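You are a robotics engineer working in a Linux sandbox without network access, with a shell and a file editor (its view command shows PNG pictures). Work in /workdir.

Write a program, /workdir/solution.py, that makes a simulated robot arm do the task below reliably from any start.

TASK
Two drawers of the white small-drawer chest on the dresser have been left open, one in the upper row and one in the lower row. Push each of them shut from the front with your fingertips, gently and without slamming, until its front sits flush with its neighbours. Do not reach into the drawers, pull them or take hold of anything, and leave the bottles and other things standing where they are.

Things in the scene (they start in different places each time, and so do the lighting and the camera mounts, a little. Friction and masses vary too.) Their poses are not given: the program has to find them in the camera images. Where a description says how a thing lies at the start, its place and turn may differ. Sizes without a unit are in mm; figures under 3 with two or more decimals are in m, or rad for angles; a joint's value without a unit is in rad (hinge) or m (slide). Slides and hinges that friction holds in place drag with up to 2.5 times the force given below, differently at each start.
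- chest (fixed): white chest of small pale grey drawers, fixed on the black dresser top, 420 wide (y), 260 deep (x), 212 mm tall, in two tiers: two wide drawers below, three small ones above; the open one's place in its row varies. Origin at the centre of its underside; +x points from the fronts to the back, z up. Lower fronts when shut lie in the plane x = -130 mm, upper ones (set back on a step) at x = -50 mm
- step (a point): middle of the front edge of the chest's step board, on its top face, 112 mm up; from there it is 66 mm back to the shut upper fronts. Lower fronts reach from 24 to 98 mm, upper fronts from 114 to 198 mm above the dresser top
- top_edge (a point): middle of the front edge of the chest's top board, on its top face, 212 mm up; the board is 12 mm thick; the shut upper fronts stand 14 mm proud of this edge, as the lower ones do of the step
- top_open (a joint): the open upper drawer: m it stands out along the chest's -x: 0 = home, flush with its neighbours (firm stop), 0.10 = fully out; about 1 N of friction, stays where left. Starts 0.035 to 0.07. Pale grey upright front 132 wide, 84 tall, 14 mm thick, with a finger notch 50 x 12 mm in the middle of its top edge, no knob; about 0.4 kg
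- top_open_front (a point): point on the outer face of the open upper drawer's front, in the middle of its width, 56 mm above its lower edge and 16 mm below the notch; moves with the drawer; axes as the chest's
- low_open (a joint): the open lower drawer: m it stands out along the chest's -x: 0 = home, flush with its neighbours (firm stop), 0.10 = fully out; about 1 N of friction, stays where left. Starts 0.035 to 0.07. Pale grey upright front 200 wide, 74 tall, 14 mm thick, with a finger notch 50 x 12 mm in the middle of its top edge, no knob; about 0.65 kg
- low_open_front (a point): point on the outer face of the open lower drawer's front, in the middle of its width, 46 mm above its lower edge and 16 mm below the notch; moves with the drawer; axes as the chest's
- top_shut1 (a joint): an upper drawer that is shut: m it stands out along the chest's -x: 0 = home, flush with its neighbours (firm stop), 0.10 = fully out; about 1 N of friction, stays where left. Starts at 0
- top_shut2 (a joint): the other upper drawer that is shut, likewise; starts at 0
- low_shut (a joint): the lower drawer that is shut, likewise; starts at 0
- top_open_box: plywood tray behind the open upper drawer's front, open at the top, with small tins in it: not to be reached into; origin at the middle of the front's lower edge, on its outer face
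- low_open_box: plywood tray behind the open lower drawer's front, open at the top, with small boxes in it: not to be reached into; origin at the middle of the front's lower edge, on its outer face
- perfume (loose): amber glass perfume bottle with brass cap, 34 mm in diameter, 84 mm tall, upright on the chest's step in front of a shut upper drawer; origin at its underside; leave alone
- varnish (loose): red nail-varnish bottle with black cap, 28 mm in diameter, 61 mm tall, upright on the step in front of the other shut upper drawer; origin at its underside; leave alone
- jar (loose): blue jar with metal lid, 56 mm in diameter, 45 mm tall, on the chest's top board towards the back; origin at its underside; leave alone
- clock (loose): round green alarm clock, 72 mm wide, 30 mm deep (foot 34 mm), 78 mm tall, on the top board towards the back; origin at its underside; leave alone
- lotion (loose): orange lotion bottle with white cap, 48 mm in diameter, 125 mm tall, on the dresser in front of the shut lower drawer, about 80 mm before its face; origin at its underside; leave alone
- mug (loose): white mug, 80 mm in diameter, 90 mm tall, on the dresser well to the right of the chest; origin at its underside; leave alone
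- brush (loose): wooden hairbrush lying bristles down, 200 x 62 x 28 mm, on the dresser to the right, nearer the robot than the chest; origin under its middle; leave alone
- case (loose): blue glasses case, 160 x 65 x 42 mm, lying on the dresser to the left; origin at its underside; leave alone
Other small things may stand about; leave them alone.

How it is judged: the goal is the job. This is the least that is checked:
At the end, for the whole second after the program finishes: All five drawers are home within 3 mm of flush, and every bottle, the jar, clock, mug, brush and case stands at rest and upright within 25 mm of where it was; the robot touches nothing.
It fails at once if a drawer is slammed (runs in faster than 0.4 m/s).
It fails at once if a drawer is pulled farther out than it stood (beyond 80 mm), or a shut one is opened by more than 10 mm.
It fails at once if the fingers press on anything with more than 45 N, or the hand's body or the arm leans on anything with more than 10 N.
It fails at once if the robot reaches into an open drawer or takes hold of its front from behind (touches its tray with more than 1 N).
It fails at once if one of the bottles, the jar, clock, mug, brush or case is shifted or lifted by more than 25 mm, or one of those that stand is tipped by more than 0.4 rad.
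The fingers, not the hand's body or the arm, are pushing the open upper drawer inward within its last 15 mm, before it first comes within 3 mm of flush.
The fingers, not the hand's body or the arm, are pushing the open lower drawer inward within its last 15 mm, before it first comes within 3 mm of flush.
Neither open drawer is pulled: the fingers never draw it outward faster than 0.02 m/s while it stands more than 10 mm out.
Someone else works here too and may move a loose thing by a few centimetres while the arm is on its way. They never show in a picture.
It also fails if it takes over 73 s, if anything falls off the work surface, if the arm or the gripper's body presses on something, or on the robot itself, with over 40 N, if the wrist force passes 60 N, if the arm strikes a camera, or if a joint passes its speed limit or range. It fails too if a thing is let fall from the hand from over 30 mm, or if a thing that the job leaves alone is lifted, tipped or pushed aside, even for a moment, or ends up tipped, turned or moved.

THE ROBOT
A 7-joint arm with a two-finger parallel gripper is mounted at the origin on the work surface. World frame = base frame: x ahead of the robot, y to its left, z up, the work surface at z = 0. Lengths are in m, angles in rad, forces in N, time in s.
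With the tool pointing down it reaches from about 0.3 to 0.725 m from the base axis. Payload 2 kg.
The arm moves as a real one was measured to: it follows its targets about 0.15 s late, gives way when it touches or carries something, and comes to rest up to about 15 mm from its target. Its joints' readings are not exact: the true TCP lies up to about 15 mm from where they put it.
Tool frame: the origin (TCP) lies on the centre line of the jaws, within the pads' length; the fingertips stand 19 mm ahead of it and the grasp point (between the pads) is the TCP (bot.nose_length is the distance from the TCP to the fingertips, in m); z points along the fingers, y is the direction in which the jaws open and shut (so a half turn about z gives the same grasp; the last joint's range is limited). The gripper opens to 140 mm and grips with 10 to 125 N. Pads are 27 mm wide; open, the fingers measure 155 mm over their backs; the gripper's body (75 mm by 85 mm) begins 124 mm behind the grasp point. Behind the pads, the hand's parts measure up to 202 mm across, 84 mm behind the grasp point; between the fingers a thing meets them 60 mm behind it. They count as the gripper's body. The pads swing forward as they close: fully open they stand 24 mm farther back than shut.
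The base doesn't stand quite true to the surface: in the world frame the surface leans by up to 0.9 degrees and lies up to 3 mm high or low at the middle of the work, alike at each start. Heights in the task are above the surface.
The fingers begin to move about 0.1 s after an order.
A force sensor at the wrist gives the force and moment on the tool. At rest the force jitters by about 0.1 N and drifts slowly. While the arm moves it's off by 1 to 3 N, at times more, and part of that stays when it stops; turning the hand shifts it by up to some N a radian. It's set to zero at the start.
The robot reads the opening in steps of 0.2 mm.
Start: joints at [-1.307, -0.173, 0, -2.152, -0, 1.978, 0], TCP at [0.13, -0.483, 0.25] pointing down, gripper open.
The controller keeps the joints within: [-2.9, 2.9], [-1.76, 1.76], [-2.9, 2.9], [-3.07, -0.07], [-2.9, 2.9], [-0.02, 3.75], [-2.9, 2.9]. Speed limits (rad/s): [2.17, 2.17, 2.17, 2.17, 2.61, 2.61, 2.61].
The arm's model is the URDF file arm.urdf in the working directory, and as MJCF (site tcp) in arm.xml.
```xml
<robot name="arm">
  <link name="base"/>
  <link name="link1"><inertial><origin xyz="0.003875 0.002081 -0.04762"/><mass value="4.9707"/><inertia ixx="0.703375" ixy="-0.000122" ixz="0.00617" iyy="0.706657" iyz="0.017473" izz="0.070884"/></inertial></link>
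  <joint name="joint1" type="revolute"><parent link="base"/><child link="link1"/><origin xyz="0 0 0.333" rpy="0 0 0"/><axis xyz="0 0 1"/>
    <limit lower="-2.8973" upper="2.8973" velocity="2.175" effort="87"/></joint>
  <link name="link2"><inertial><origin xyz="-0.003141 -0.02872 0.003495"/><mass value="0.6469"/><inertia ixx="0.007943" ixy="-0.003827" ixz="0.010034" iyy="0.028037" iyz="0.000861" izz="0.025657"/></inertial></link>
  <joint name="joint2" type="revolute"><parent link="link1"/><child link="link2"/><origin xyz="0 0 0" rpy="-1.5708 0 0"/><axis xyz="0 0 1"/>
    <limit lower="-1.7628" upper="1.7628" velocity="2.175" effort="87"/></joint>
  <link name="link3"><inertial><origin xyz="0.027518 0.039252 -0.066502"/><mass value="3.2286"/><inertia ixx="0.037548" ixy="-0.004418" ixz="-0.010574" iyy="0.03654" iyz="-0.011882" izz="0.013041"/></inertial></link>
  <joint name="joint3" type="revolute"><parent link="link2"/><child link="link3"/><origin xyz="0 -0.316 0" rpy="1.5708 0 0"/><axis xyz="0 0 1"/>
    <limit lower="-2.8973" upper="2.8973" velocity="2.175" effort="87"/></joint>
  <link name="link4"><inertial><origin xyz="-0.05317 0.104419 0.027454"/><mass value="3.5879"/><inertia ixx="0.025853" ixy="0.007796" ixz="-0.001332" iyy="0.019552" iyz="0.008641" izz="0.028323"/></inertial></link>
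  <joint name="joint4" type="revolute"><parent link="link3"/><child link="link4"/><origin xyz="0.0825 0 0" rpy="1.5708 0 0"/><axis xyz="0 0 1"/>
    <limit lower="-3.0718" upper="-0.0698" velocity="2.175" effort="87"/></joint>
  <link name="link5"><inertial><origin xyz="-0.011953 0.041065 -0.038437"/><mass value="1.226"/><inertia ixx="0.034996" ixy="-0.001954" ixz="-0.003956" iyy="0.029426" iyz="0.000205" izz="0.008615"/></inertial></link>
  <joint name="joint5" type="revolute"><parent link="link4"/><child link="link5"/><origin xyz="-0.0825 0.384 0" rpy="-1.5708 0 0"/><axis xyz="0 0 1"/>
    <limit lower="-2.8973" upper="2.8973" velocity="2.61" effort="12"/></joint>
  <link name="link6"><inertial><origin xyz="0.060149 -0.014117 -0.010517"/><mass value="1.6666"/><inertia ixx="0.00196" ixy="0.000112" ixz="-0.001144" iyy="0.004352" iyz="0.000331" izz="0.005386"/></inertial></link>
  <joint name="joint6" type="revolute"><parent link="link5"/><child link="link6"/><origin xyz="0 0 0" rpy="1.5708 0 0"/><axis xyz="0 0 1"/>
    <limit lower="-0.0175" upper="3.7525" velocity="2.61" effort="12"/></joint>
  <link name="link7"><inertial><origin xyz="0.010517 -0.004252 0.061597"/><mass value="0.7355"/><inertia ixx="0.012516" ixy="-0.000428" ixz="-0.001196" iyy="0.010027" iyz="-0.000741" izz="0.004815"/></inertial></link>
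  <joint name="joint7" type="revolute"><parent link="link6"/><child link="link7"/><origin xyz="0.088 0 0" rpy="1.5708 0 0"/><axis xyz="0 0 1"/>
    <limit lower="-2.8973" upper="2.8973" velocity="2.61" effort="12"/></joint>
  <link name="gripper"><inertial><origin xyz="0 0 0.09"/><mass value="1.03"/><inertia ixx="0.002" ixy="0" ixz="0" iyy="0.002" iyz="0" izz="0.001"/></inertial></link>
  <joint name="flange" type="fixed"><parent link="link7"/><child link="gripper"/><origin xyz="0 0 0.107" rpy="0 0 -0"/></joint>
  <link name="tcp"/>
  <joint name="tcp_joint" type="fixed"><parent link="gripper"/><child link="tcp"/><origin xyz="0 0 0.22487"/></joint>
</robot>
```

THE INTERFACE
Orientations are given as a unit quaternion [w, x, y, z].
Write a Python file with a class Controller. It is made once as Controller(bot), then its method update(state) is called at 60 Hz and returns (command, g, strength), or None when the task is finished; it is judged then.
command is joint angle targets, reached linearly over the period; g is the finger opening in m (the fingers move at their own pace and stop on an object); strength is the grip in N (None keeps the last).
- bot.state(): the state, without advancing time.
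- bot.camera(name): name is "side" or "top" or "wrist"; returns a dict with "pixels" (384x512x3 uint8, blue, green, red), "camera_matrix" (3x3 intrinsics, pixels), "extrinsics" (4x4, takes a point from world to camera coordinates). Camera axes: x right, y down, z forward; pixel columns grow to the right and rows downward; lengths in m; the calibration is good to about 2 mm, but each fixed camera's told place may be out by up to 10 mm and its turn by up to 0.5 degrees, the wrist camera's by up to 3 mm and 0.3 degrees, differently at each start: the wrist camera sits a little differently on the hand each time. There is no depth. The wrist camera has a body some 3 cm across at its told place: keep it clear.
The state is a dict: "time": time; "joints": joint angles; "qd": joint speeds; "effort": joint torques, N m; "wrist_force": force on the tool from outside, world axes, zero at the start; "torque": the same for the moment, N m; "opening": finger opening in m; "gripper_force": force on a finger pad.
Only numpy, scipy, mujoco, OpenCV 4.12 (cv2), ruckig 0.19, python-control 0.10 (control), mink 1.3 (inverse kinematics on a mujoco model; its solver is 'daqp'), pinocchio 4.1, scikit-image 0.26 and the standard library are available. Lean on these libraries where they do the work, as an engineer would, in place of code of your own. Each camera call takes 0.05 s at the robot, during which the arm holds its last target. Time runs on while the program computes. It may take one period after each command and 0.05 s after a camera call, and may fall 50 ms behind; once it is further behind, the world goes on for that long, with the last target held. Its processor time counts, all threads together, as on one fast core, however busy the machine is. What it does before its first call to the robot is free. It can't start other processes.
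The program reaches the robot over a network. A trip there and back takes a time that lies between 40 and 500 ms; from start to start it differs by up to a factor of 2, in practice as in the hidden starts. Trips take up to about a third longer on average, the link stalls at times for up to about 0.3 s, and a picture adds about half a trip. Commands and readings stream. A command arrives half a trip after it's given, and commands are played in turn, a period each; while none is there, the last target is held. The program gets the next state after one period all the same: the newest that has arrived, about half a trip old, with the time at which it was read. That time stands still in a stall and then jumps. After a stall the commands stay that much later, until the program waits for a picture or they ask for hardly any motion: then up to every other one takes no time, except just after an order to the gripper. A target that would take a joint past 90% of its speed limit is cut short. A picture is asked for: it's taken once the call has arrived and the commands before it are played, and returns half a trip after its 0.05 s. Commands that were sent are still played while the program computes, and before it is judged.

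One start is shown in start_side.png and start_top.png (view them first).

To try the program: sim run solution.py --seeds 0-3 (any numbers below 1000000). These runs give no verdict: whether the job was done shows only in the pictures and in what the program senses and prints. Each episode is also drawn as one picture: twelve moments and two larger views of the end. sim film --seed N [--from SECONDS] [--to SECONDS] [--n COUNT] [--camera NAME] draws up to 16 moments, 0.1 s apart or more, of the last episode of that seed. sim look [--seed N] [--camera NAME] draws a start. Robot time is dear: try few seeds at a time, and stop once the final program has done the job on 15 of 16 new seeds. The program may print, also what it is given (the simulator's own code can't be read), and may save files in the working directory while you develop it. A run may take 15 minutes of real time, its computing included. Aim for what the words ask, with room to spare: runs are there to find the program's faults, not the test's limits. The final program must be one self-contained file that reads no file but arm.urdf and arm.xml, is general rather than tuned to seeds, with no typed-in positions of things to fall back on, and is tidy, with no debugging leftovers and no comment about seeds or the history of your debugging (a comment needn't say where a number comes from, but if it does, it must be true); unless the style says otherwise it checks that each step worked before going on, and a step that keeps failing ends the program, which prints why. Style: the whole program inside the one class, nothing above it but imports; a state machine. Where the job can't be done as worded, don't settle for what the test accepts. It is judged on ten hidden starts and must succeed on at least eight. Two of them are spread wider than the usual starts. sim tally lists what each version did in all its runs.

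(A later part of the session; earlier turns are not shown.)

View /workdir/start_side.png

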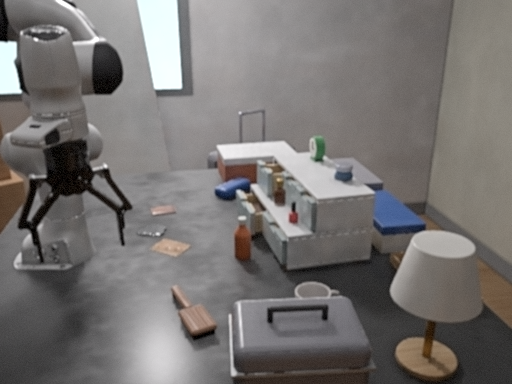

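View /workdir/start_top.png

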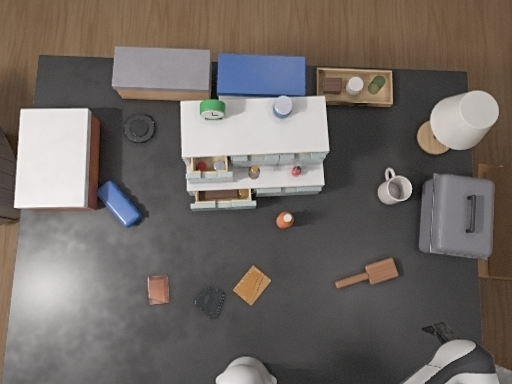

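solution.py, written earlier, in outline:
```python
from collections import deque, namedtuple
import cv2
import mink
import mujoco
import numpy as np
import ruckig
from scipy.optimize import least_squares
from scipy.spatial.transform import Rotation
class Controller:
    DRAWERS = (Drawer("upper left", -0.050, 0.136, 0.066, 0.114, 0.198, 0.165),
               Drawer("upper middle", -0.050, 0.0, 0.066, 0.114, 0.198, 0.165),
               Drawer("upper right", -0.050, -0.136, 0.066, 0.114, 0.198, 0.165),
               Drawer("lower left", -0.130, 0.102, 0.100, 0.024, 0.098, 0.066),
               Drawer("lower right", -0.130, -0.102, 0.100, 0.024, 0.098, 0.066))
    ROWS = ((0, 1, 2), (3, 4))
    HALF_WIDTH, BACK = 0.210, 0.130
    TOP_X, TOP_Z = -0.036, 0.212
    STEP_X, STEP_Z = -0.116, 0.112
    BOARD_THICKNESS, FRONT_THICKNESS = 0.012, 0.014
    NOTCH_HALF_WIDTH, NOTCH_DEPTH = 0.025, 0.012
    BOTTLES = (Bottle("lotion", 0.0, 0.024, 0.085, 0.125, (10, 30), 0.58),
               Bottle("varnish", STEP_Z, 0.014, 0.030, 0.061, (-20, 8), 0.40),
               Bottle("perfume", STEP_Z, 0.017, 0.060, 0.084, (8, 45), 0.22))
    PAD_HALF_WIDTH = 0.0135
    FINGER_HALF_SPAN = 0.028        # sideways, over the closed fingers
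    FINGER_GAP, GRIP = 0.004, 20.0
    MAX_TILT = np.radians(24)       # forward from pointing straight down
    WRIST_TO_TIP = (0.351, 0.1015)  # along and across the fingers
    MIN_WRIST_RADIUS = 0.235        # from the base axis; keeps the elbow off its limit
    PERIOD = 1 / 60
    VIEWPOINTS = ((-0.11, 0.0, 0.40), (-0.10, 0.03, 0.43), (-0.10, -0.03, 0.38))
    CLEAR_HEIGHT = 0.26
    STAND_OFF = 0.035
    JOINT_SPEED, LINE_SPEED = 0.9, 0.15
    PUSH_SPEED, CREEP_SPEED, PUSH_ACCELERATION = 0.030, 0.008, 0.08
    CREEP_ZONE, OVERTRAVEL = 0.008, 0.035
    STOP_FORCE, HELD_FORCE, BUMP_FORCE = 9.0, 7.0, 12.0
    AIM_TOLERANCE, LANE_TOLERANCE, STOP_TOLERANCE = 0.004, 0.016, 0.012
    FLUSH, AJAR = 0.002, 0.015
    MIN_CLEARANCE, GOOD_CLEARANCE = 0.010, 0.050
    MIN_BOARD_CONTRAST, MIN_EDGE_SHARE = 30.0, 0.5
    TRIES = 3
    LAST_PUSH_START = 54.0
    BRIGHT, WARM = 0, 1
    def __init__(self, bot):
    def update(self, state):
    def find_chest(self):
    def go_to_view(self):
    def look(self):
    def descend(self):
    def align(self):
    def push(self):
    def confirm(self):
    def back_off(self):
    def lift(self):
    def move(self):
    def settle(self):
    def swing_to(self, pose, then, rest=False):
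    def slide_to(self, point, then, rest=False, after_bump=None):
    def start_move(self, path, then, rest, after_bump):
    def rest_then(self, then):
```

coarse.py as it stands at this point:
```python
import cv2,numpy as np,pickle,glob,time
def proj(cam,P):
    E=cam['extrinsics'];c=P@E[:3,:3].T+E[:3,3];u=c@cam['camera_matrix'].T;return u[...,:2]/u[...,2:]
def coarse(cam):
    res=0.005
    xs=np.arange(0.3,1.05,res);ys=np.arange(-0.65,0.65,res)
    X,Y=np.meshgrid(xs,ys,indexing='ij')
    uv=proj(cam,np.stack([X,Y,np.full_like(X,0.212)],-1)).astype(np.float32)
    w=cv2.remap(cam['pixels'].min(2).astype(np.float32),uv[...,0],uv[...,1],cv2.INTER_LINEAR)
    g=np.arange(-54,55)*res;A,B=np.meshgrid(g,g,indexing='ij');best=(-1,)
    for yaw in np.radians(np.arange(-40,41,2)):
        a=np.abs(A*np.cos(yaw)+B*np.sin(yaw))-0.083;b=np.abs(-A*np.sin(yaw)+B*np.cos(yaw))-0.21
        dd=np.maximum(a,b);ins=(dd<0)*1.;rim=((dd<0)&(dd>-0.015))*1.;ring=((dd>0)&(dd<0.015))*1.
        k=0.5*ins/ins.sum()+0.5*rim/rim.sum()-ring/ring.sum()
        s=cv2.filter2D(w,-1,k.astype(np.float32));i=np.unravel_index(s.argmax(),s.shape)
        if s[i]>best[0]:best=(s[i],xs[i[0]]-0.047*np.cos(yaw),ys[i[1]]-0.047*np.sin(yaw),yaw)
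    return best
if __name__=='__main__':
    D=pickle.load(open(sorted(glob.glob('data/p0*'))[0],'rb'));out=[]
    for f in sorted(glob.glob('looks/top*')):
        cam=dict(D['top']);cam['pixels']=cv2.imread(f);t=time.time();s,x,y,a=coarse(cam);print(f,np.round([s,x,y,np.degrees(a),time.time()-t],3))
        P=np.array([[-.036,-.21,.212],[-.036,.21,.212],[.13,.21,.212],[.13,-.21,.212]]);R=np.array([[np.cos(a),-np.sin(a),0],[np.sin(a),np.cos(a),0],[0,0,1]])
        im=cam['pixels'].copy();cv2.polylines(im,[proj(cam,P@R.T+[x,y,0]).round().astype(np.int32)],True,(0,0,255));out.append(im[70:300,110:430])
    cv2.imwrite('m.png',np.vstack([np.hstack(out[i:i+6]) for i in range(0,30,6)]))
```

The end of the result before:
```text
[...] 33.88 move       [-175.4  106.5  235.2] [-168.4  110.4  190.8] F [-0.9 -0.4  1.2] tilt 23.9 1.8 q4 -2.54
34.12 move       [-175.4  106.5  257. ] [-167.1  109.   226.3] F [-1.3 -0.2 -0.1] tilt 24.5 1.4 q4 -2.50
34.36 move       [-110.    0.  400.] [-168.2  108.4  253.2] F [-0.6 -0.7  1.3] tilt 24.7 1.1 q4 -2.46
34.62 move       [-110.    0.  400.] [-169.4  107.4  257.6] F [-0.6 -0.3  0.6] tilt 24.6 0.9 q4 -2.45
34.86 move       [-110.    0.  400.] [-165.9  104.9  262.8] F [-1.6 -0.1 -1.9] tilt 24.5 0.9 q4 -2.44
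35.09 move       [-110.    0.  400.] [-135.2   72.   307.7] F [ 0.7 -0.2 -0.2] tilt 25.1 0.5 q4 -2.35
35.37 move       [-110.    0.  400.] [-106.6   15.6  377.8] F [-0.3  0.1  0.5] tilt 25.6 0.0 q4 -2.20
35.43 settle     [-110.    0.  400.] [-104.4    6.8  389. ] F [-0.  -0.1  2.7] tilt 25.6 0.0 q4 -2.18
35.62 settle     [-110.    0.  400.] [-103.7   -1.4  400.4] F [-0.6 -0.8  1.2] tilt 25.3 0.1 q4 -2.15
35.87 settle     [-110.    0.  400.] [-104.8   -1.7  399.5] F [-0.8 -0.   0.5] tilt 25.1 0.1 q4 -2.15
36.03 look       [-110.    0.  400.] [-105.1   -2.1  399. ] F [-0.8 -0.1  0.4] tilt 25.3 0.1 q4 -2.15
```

```bash
cd /workdir; for s in 121 116 129; do sim run dev.py --seeds $s; done
```

```text
seed 121: ran (38.68 s, 0.78 s of it while the program computed)
  peaks (forces smoothed over 0.04 s; joint_speed as a share of its limit): {'wrist_N': 14.7, 'joint_speed': 0.42}
  printed:
    standing out: upper middle 62.6 mm, lower right 35.3 mm
    upper middle drawer: stop felt with 11.9 N
    standing out: upper middle -0.2 mm, lower right 35.3 mm
    lower right drawer: stop felt with 12.7 N
    standing out: upper middle -0.1 mm, lower right 0.1 mm
    done: both drawers are flush
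    data/run_1799222064_0.577.pkl
seed 121 drawn, picture: /workdir/pics/film_7_121.png
1 run
seed 116: ran (40.56 s, 0.78 s of it while the program computed)
  peaks (forces smoothed over 0.04 s; joint_speed as a share of its limit): {'wrist_N': 13.79, 'joint_speed': 0.43}
  printed:
    standing out: upper right 36.2 mm, lower left 55.4 mm
    upper right drawer: stop felt with 11.0 N
    standing out: upper right 0.2 mm, lower left 55.5 mm
    lower left drawer: stop felt with 11.7 N
    standing out: upper right 1.1 mm, lower left -0.3 mm
    done: both drawers are flush
    data/run_1799222103_0.634.pkl
seed 116 drawn, picture: /workdir/pics/film_8_116.png
1 run
seed 129: ran (39.39 s, 1.14 s of it while the program computed)
  peaks (forces smoothed over 0.04 s; joint_speed as a share of its limit): {'wrist_N': 12.3, 'joint_speed': 0.42}
  printed:
    standing out: upper right 49.6 mm, lower left 61.8 mm
    upper right drawer: stop felt with 10.9 N
    standing out: upper right 0.7 mm, lower left 61.7 mm
    lower left drawer: stop felt with 10.6 N
    the wrist picture does not match the chest; looking again
    the wrist picture does not match the chest; looking again
    standing out: upper right 0.5 mm, lower left 0.2 mm
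    done: both drawers are flush
    data/run_1799222141_0.641.pkl
seed 129 drawn, picture: /workdir/pics/film_9_129.png
1 run
```

View /workdir/pics/film_7_121.png

```bash
cd /workdir; cat > ev.py <<'E'
import pickle,glob,cv2,numpy as np,time,sys
from scipy.spatial.transform import Rotation
from solution import Controller
class B: nose_length=0.019
c=Controller(B());np.set_printoptions(precision=1,suppress=True,linewidth=190);ims=[]
for f in sorted(glob.glob(sys.argv[1])):
    P,L=pickle.load(open(f,'rb'));print(f)
    for n,pic,g in P:
        if n!='wrist':continue
        pose,o,q=c.fit_chest(pic,g);D=np.linalg.inv(g)@pose;c.chest=pose
        print('  ',D[:3,3]*1000,np.degrees(Rotation.from_matrix(D[:3,:3]).as_rotvec()),o*1000,round(q,2),[(x.name[0],p*1000) for x,p in c.locate_bottles(pic,o)])
        im=cv2.resize(pic['pixels'],None,fx=2.5,fy=2.5,interpolation=cv2.INTER_CUBIC)
        for u in c.edges_in_picture(pic,pose,o)[0]: im[tuple(np.clip(((u+.5)*2.5-.5).round().astype(int)[::-1],0,950))]=(0,0,255)
        ims.append(im[0:560,230:1030])
    print('   stops',[np.round(1000*(lambda T:T[:3,3]-[d[1],d[2],d[6]])((c.readings.append(st),np.linalg.inv(ch)@c.measured_tip())[1]),1) for n,st,q,pt,ch,f0,d in L if n=='confirm'])
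ims=ims[-6:]
while len(ims)%2: ims.append(ims[0]*0)
cv2.imwrite('m.png',np.vstack([np.hstack(ims[i:i+2]) for i in range(0,len(ims),2)]))
E
python ev.py 'data/run*'
```

View /workdir/m.png

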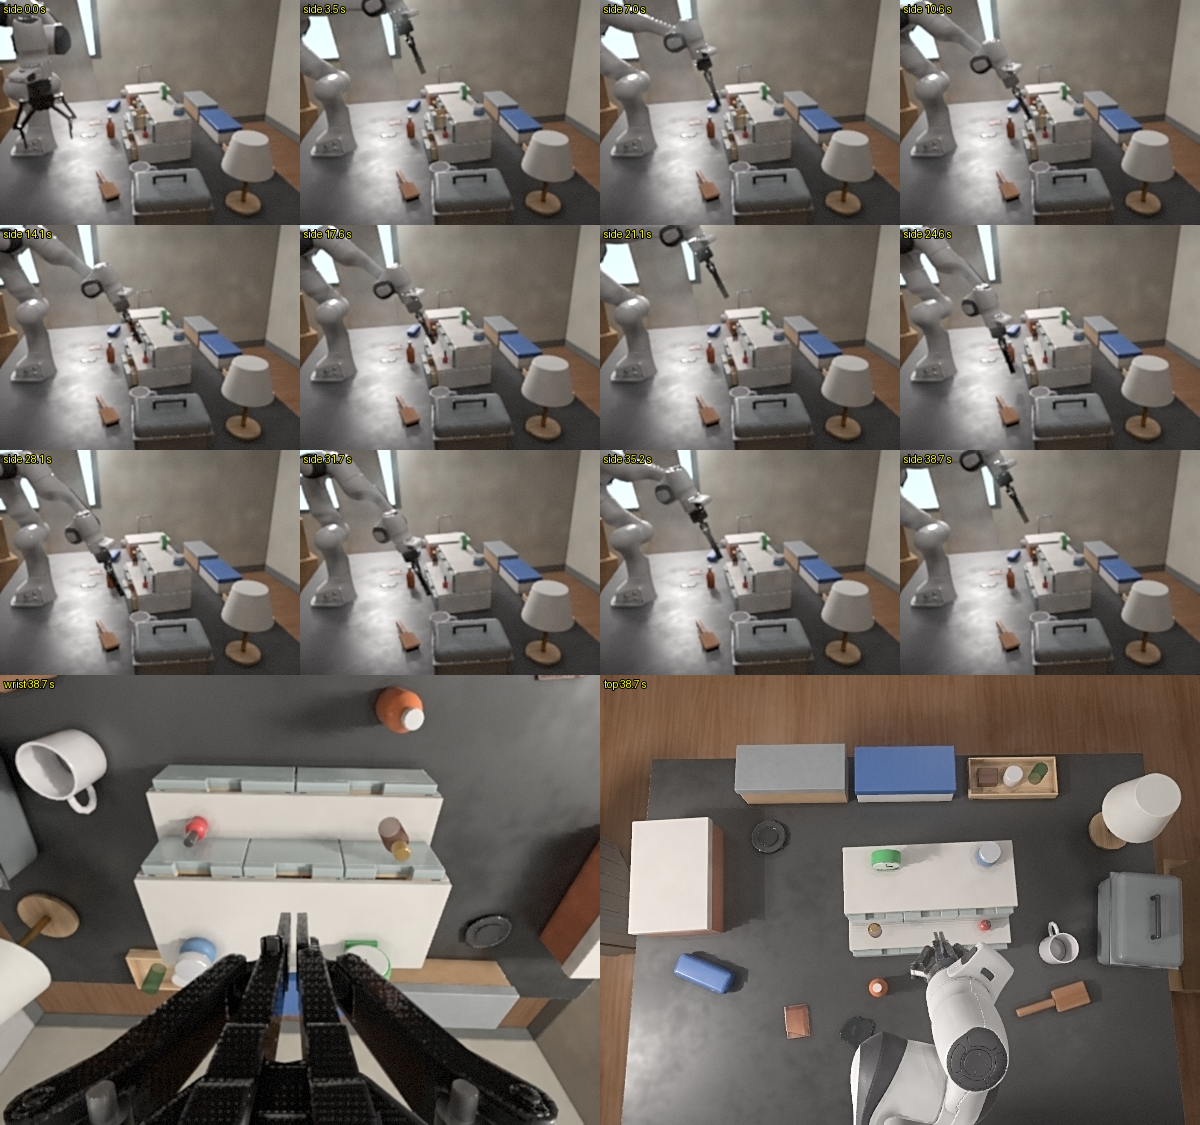

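```text
data/run_1799222009_0.678.pkl
   [ 24.9 -24.    9.8] [-0.8 -1.5  0.2] [ 0.6 66.3  1.1 52.   0.3] 0.71 [('l', array([-224., -100.])), ('v', array([ -68., -152.])), ('p', array([-68., 128.]))]
   [-1.1 -0.7 -0.5] [0. 0. 0.] [ 1.1  2.5  0.4 51.8  0.5] 0.68 [('l', array([-224., -100.])), ('v', array([ -72., -152.])), ('p', array([-72., 128.]))]
   [-1.1  0.   0.1] [-0.1  0.2  0. ] [ 1.2  1.6  0.9 -0.5 -0.2] 0.62 [('l', array([-224., -100.])), ('v', array([ -72., -152.])), ('p', array([-72., 128.]))]
   stops [array([-5.6, -2.8,  0.4]), array([-5.4,  0.9,  0.9])]
data/run_1799222064_0.577.pkl
   [13.4 -6.3  3.9] [-1.1 -1.1  0.4] [ 0.4 63.   0.4  0.5 35.7] 0.79 [('l', array([-216.,  144.])), ('v', array([ -72., -140.])), ('p', array([-68., 144.]))]
   [ 0.3 -0.3  0. ] [-0.1 -0.1 -0. ] [ 0.3  0.1  0.2  0.4 35.7] 0.79 [('l', array([-216.,  144.])), ('v', array([ -72., -140.])), ('p', array([-68., 144.]))]
   [-0.2 -0.1  0. ] [-0.3 -0.1 -0.2] [ 0.1  0.  -0.2  0.6  0.2] 0.79 [('l', array([-216.,  144.])), ('v', array([ -68., -144.])), ('p', array([-68., 144.]))]
   stops [array([ 4.9, -1.8, -4. ]), array([2.5, 3.2, 2.2])]
data/run_1799222103_0.634.pkl
   [  0.4 -26.9   3.5] [-1.5 -0.4  0.9] [ 0.4  0.5 36.7 55.8 -0.1] 0.76 [('l', array([-236.,  -88.])), ('v', array([-68.,   8.])), ('p', array([-72., 152.]))]
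   [-0.2 -0.2 -0.6] [ 0.2 -0.1  0.1] [ 0.5  0.7  0.6 56.   0.2] 0.74 [('l', array([-236.,  -92.])), ('v', array([-68.,   8.])), ('p', array([-68., 152.]))]
   [-0.8 -0.1  0.1] [-0.5  0.2 -0.2] [ 0.   0.2  1.1 -0.2 -0.6] 0.72 [('l', array([-236.,  -92.])), ('v', array([-68.,   8.])), ('p', array([-68., 148.]))]
   stops [array([3.4, 3.4, 1.4]), array([9.5, 0.9, 1.5])]
data/run_1799222141_0.641.pkl
   [ 20.7 -10.5   6.1] [-0.4 -1.2  0.7] [ 2.4  2.2 51.8 64.   1.4] 0.53 [('p', array([-72., 136.]))]
   [-0.5 -0.4 -0.3] [-0.2  0.1  0. ] [ 2.2  2.2  2.8 63.9  1.4] 0.52 [('p', array([-72., 136.]))]
   [ 1.3 -0.1  0. ] [-0.1 -0.4 -0.2] [2.4 2.3 2.8 2.4 2.2] 0.49 [('p', array([-72., 140.]))]
   [ 2.7 -0.8  0.8] [-0.1 -0.4 -0.3] [2.7 2.2 2.3 2.3 2. ] 0.49 [('p', array([-72., 136.]))]
   [-0.  -0.3 -1.3] [-0.2 -0.3 -0.2] [2.2 2.4 2.8 2.5 2. ] 0.51 [('p', array([-72., 140.]))]
   stops [array([-8. , -3.4,  0.7]), array([-6.3, -2.4, -1.5])]
```

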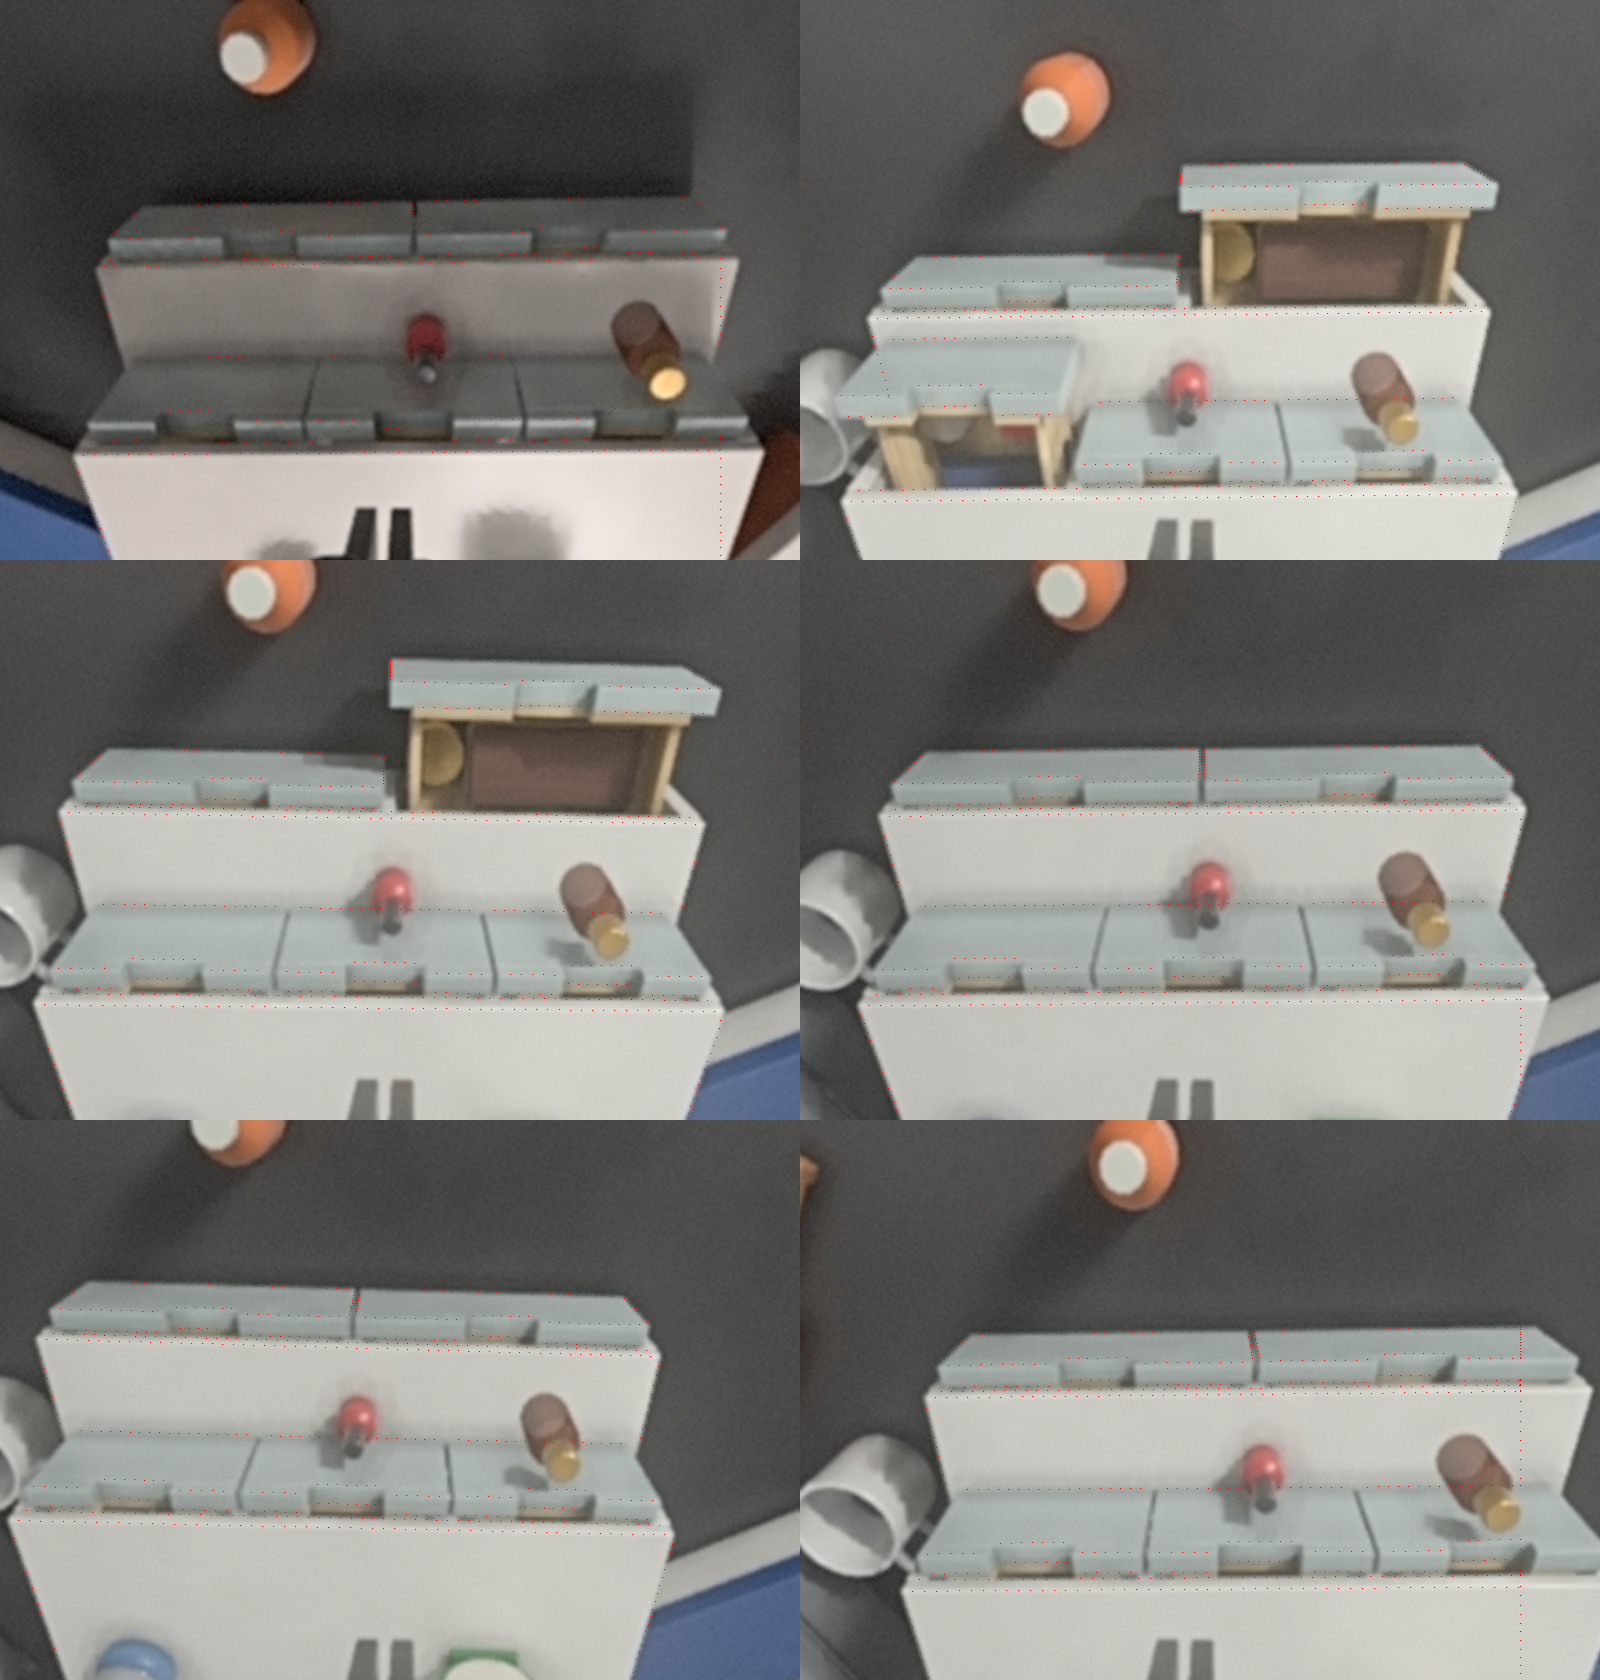

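```bash
cd /workdir; for s in $(seq 130 189); do p=$(sim look --seed $s --camera top | awk '{print $2}'); mv $p looks/top_$s.png; done
cat > t_top.py <<'E'
import pickle,glob,cv2,numpy as np
from solution import Controller
class B: nose_length=0.019
c=Controller(B());D=pickle.load(open(sorted(glob.glob('data/p0*'))[0],'rb'));out=[];R=[]
for f in sorted(glob.glob('looks/top*')):
    cam=dict(D['top']);cam['pixels']=cv2.imread(f);g,s=c.locate_top_board(cam)
    P=np.array([[-.036,-.21,.212],[-.036,.21,.212],[.13,.21,.212],[.13,-.21,.212]])
    im=cam['pixels'].copy();cv2.polylines(im,[c.project(cam,g,P).round().astype(np.int32)],True,(0,0,255));cv2.putText(im,f[-7:-4],(120,290),0,.8,(0,255,255),2);out.append(cv2.resize(im[60:300,100:440],None,fx=.6,fy=.6,interpolation=cv2.INTER_AREA))
    cam['pixels']=cam['pixels'].copy();P=np.array([[-.14,-.22,.212],[-.14,.22,.212],[.14,.22,.212],[.14,-.22,.212]]);cv2.fillPoly(cam['pixels'],[c.project(cam,g,P).round().astype(np.int32)],(70,70,70))
    R.append((int(f[-7:-4]),s,c.locate_top_board(cam)[1],g[0,3],g[1,3],np.degrees(np.arctan2(g[1,0],g[0,0]))))
R=np.array(R);np.set_printoptions(precision=3,suppress=True);print(R.min(0),R.max(0));print(R[np.argsort(R[:,1]/R[:,2])[:6]]);print(R[np.argsort(R[:,3])[[0,1,2,-3,-2,-1]]]);print(R[np.argsort(-abs(R[:,5]))[:5]])
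cv2.imwrite('m.png',np.vstack([np.hstack(out[i:i+10]) for i in range(30,90,10)]))
E
python t_top.py
cat > t_col.py <<'E'
import pickle,glob,cv2,numpy as np
from solution import Controller
class B: nose_length=0.019
c=Controller(B());np.set_printoptions(precision=2,suppress=True,linewidth=190)
for f in sorted(glob.glob('data/run*')):
    P,L=pickle.load(open(f,'rb'));n,pic,g=P[1];pose,o,q=c.fit_chest(pic,g)
    h,s,v=cv2.split(cv2.cvtColor(c.balanced(pic,pose),cv2.COLOR_BGR2HSV));h=(h+90)%360-90
    n,l,st,ce=cv2.connectedComponentsWithStats(cv2.erode(((s>.2)&(h<50)).astype(np.uint8)[:200],np.ones((3,3))))
    print(f)
    for k in range(1,n):
        if st[k,4]>60: print('  ',ce[k],st[k,4],np.percentile(h[:200][l==k],[10,50,90]),np.percentile(s[:200][l==k],[10,50,90]))
    print('  wrong fits',[round(c.fit_chest(pic,g@c.frame(p,(0,0,a)))[2],2) for p,a in (((.09,0,0),0),((-.1,0,0),0),((0,.1,0),0),((0,-.13,0),0),((0,0,0),.2),((0,0,.07),0))],'right',q)
E
python t_col.py
```

View /workdir/m.png

```text
[100.     72.75   50.355   0.518  -0.236 -30.   ] [189.    118.156 100.392   0.733   0.64   34.   ]
[[185.     79.41   78.818   0.733  -0.005  -6.   ]
 [145.     99.094  97.531   0.518   0.64    0.   ]
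 [130.     85.252  83.724   0.642  -0.146 -24.   ]
 [108.    101.89   99.463   0.669  -0.075 -12.   ]
 [143.     81.131  78.73    0.698  -0.19    6.   ]
 [132.    104.686 100.392   0.664   0.037  10.   ]]
[[145.     99.094  97.531   0.518   0.64    0.   ]
 [121.     87.088  67.577   0.563  -0.077   2.   ]
 [120.    103.092  85.789   0.579   0.071 -14.   ]
 [152.    101.873  82.165   0.723  -0.027  -4.   ]
 [181.    105.233  81.651   0.728   0.058   2.   ]
 [185.     79.41   78.818   0.733  -0.005  -6.   ]]
[[116.     82.996  67.26    0.646   0.169  34.   ]
 [129.    103.241  72.432   0.629  -0.236 -30.   ]
 [141.    103.525  73.322   0.584  -0.038 -28.   ]
 [146.     87.948  78.227   0.619   0.007 -28.   ]
 [154.    104.594  81.833   0.613  -0.119 -26.   ]]
data/run_1799222009_0.678.pkl
   [179.43  50.34] 954 [18.05 19.33 20.22] [0.39 0.56 0.62]
   [458.89 114.2 ] 4286 [ 9.15 13.45 14.42] [0.31 0.37 0.41]
   [282.76 107.89] 1263 [30.32 34.66 39.29] [0.24 0.29 0.47]
   [150.15 156.62] 219 [0.29 0.56 1.14] [0.37 0.48 0.53]
   [313.78 165.1 ] 485 [19.05 23.81 38.98] [0.22 0.3  0.39]
   [251.15 170.21] 593 [11.28 35.45 39.54] [0.23 0.3  0.46]
   [209.66 177.54] 250 [33.77 37.45 39.94] [0.25 0.31 0.36]
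  wrong fits [np.float64(0.71), np.float64(0.35), np.float64(0.34), np.float64(0.39), np.float64(0.21), np.float64(0.36)] right 0.7140672782874617
data/run_1799222064_0.577.pkl
   [43.69 26.35] 3522 [23.26 23.93 24.5 ] [0.32 0.4  0.43]
   [461.81  12.55] 397 [11.16 12.43 13.88] [0.22 0.29 0.35]
   [331.26  54.48] 848 [16.18 17.97 19.02] [0.39 0.56 0.64]
   [195.94 118.41] 1620 [18.5  23.58 36.58] [0.28 0.34 0.5 ]
   [173.37 158.67] 202 [-0.74  0.05  1.78] [0.36 0.47 0.52]
   [499.61 181.69] 917 [12.72 16.87 17.75] [0.22 0.51 0.57]
   [341.67 165.76] 254 [17.71 35.56 39.09] [0.3  0.37 0.46]
   [263.23 170.65] 664 [ 7.57 31.56 33.98] [0.27 0.32 0.56]
  wrong fits [np.float64(0.54), np.float64(0.24), np.float64(0.4), np.float64(0.37), np.float64(0.31), np.float64(0.27)] right 0.7874617737003058
data/run_1799222103_0.634.pkl
   [182.73  32.44] 947 [18.08 20.35 21.56] [0.37 0.54 0.63]
   [297.34  96.19] 2946 [16.59 20.59 36.97] [0.25 0.31 0.51]
   [333.24 149.75] 566 [17.9  23.07 40.53] [0.23 0.37 0.51]
   [245.04 145.77] 195 [-0.26  0.76  1.82] [0.38 0.5  0.57]
   [ 16.85 179.46] 1429 [19.15 33.38 35.13] [0.27 0.34 0.48]
   [154.38 179.46] 811 [30.63 36.03 40.1 ] [0.24 0.35 0.42]
   [497.76 188.23] 163 [22.89 23.31 23.89] [0.37 0.44 0.47]
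   [398.75 191.44] 709 [13.79 15.03 16.18] [0.42 0.52 0.61]
  wrong fits [np.float64(0.52), np.float64(0.16), np.float64(0.41), np.float64(0.4), np.float64(0.21), np.float64(0.4)] right 0.7629969418960245
data/run_1799222141_0.641.pkl
   [200.91  36.1 ] 797 [15.42 18.24 19.42] [0.34 0.48 0.56]
   [54.45 93.38] 2862 [22.18 23.08 23.46] [0.34 0.41 0.44]
   [302.42 102.09] 3058 [16.85 22.53 35.74] [0.22 0.25 0.35]
   [476.75 169.26] 1821 [26.36 27.51 27.9 ] [0.26 0.3  0.32]
   [246.95 152.58] 145 [-0.6   0.03  0.62] [0.31 0.36 0.42]
   [328.46 161.88] 286 [17.08 27.94 38.31] [0.24 0.31 0.36]
   [177.73 173.26] 277 [11.59 33.85 36.36] [0.22 0.24 0.37]
   [134.79 181.63] 362 [35.04 35.68 36.48] [0.23 0.25 0.27]
  wrong fits [np.float64(0.39), np.float64(0.28), np.float64(0.3), np.float64(0.28), np.float64(0.22), np.float64(0.28)] right 0.5290519877675841
```

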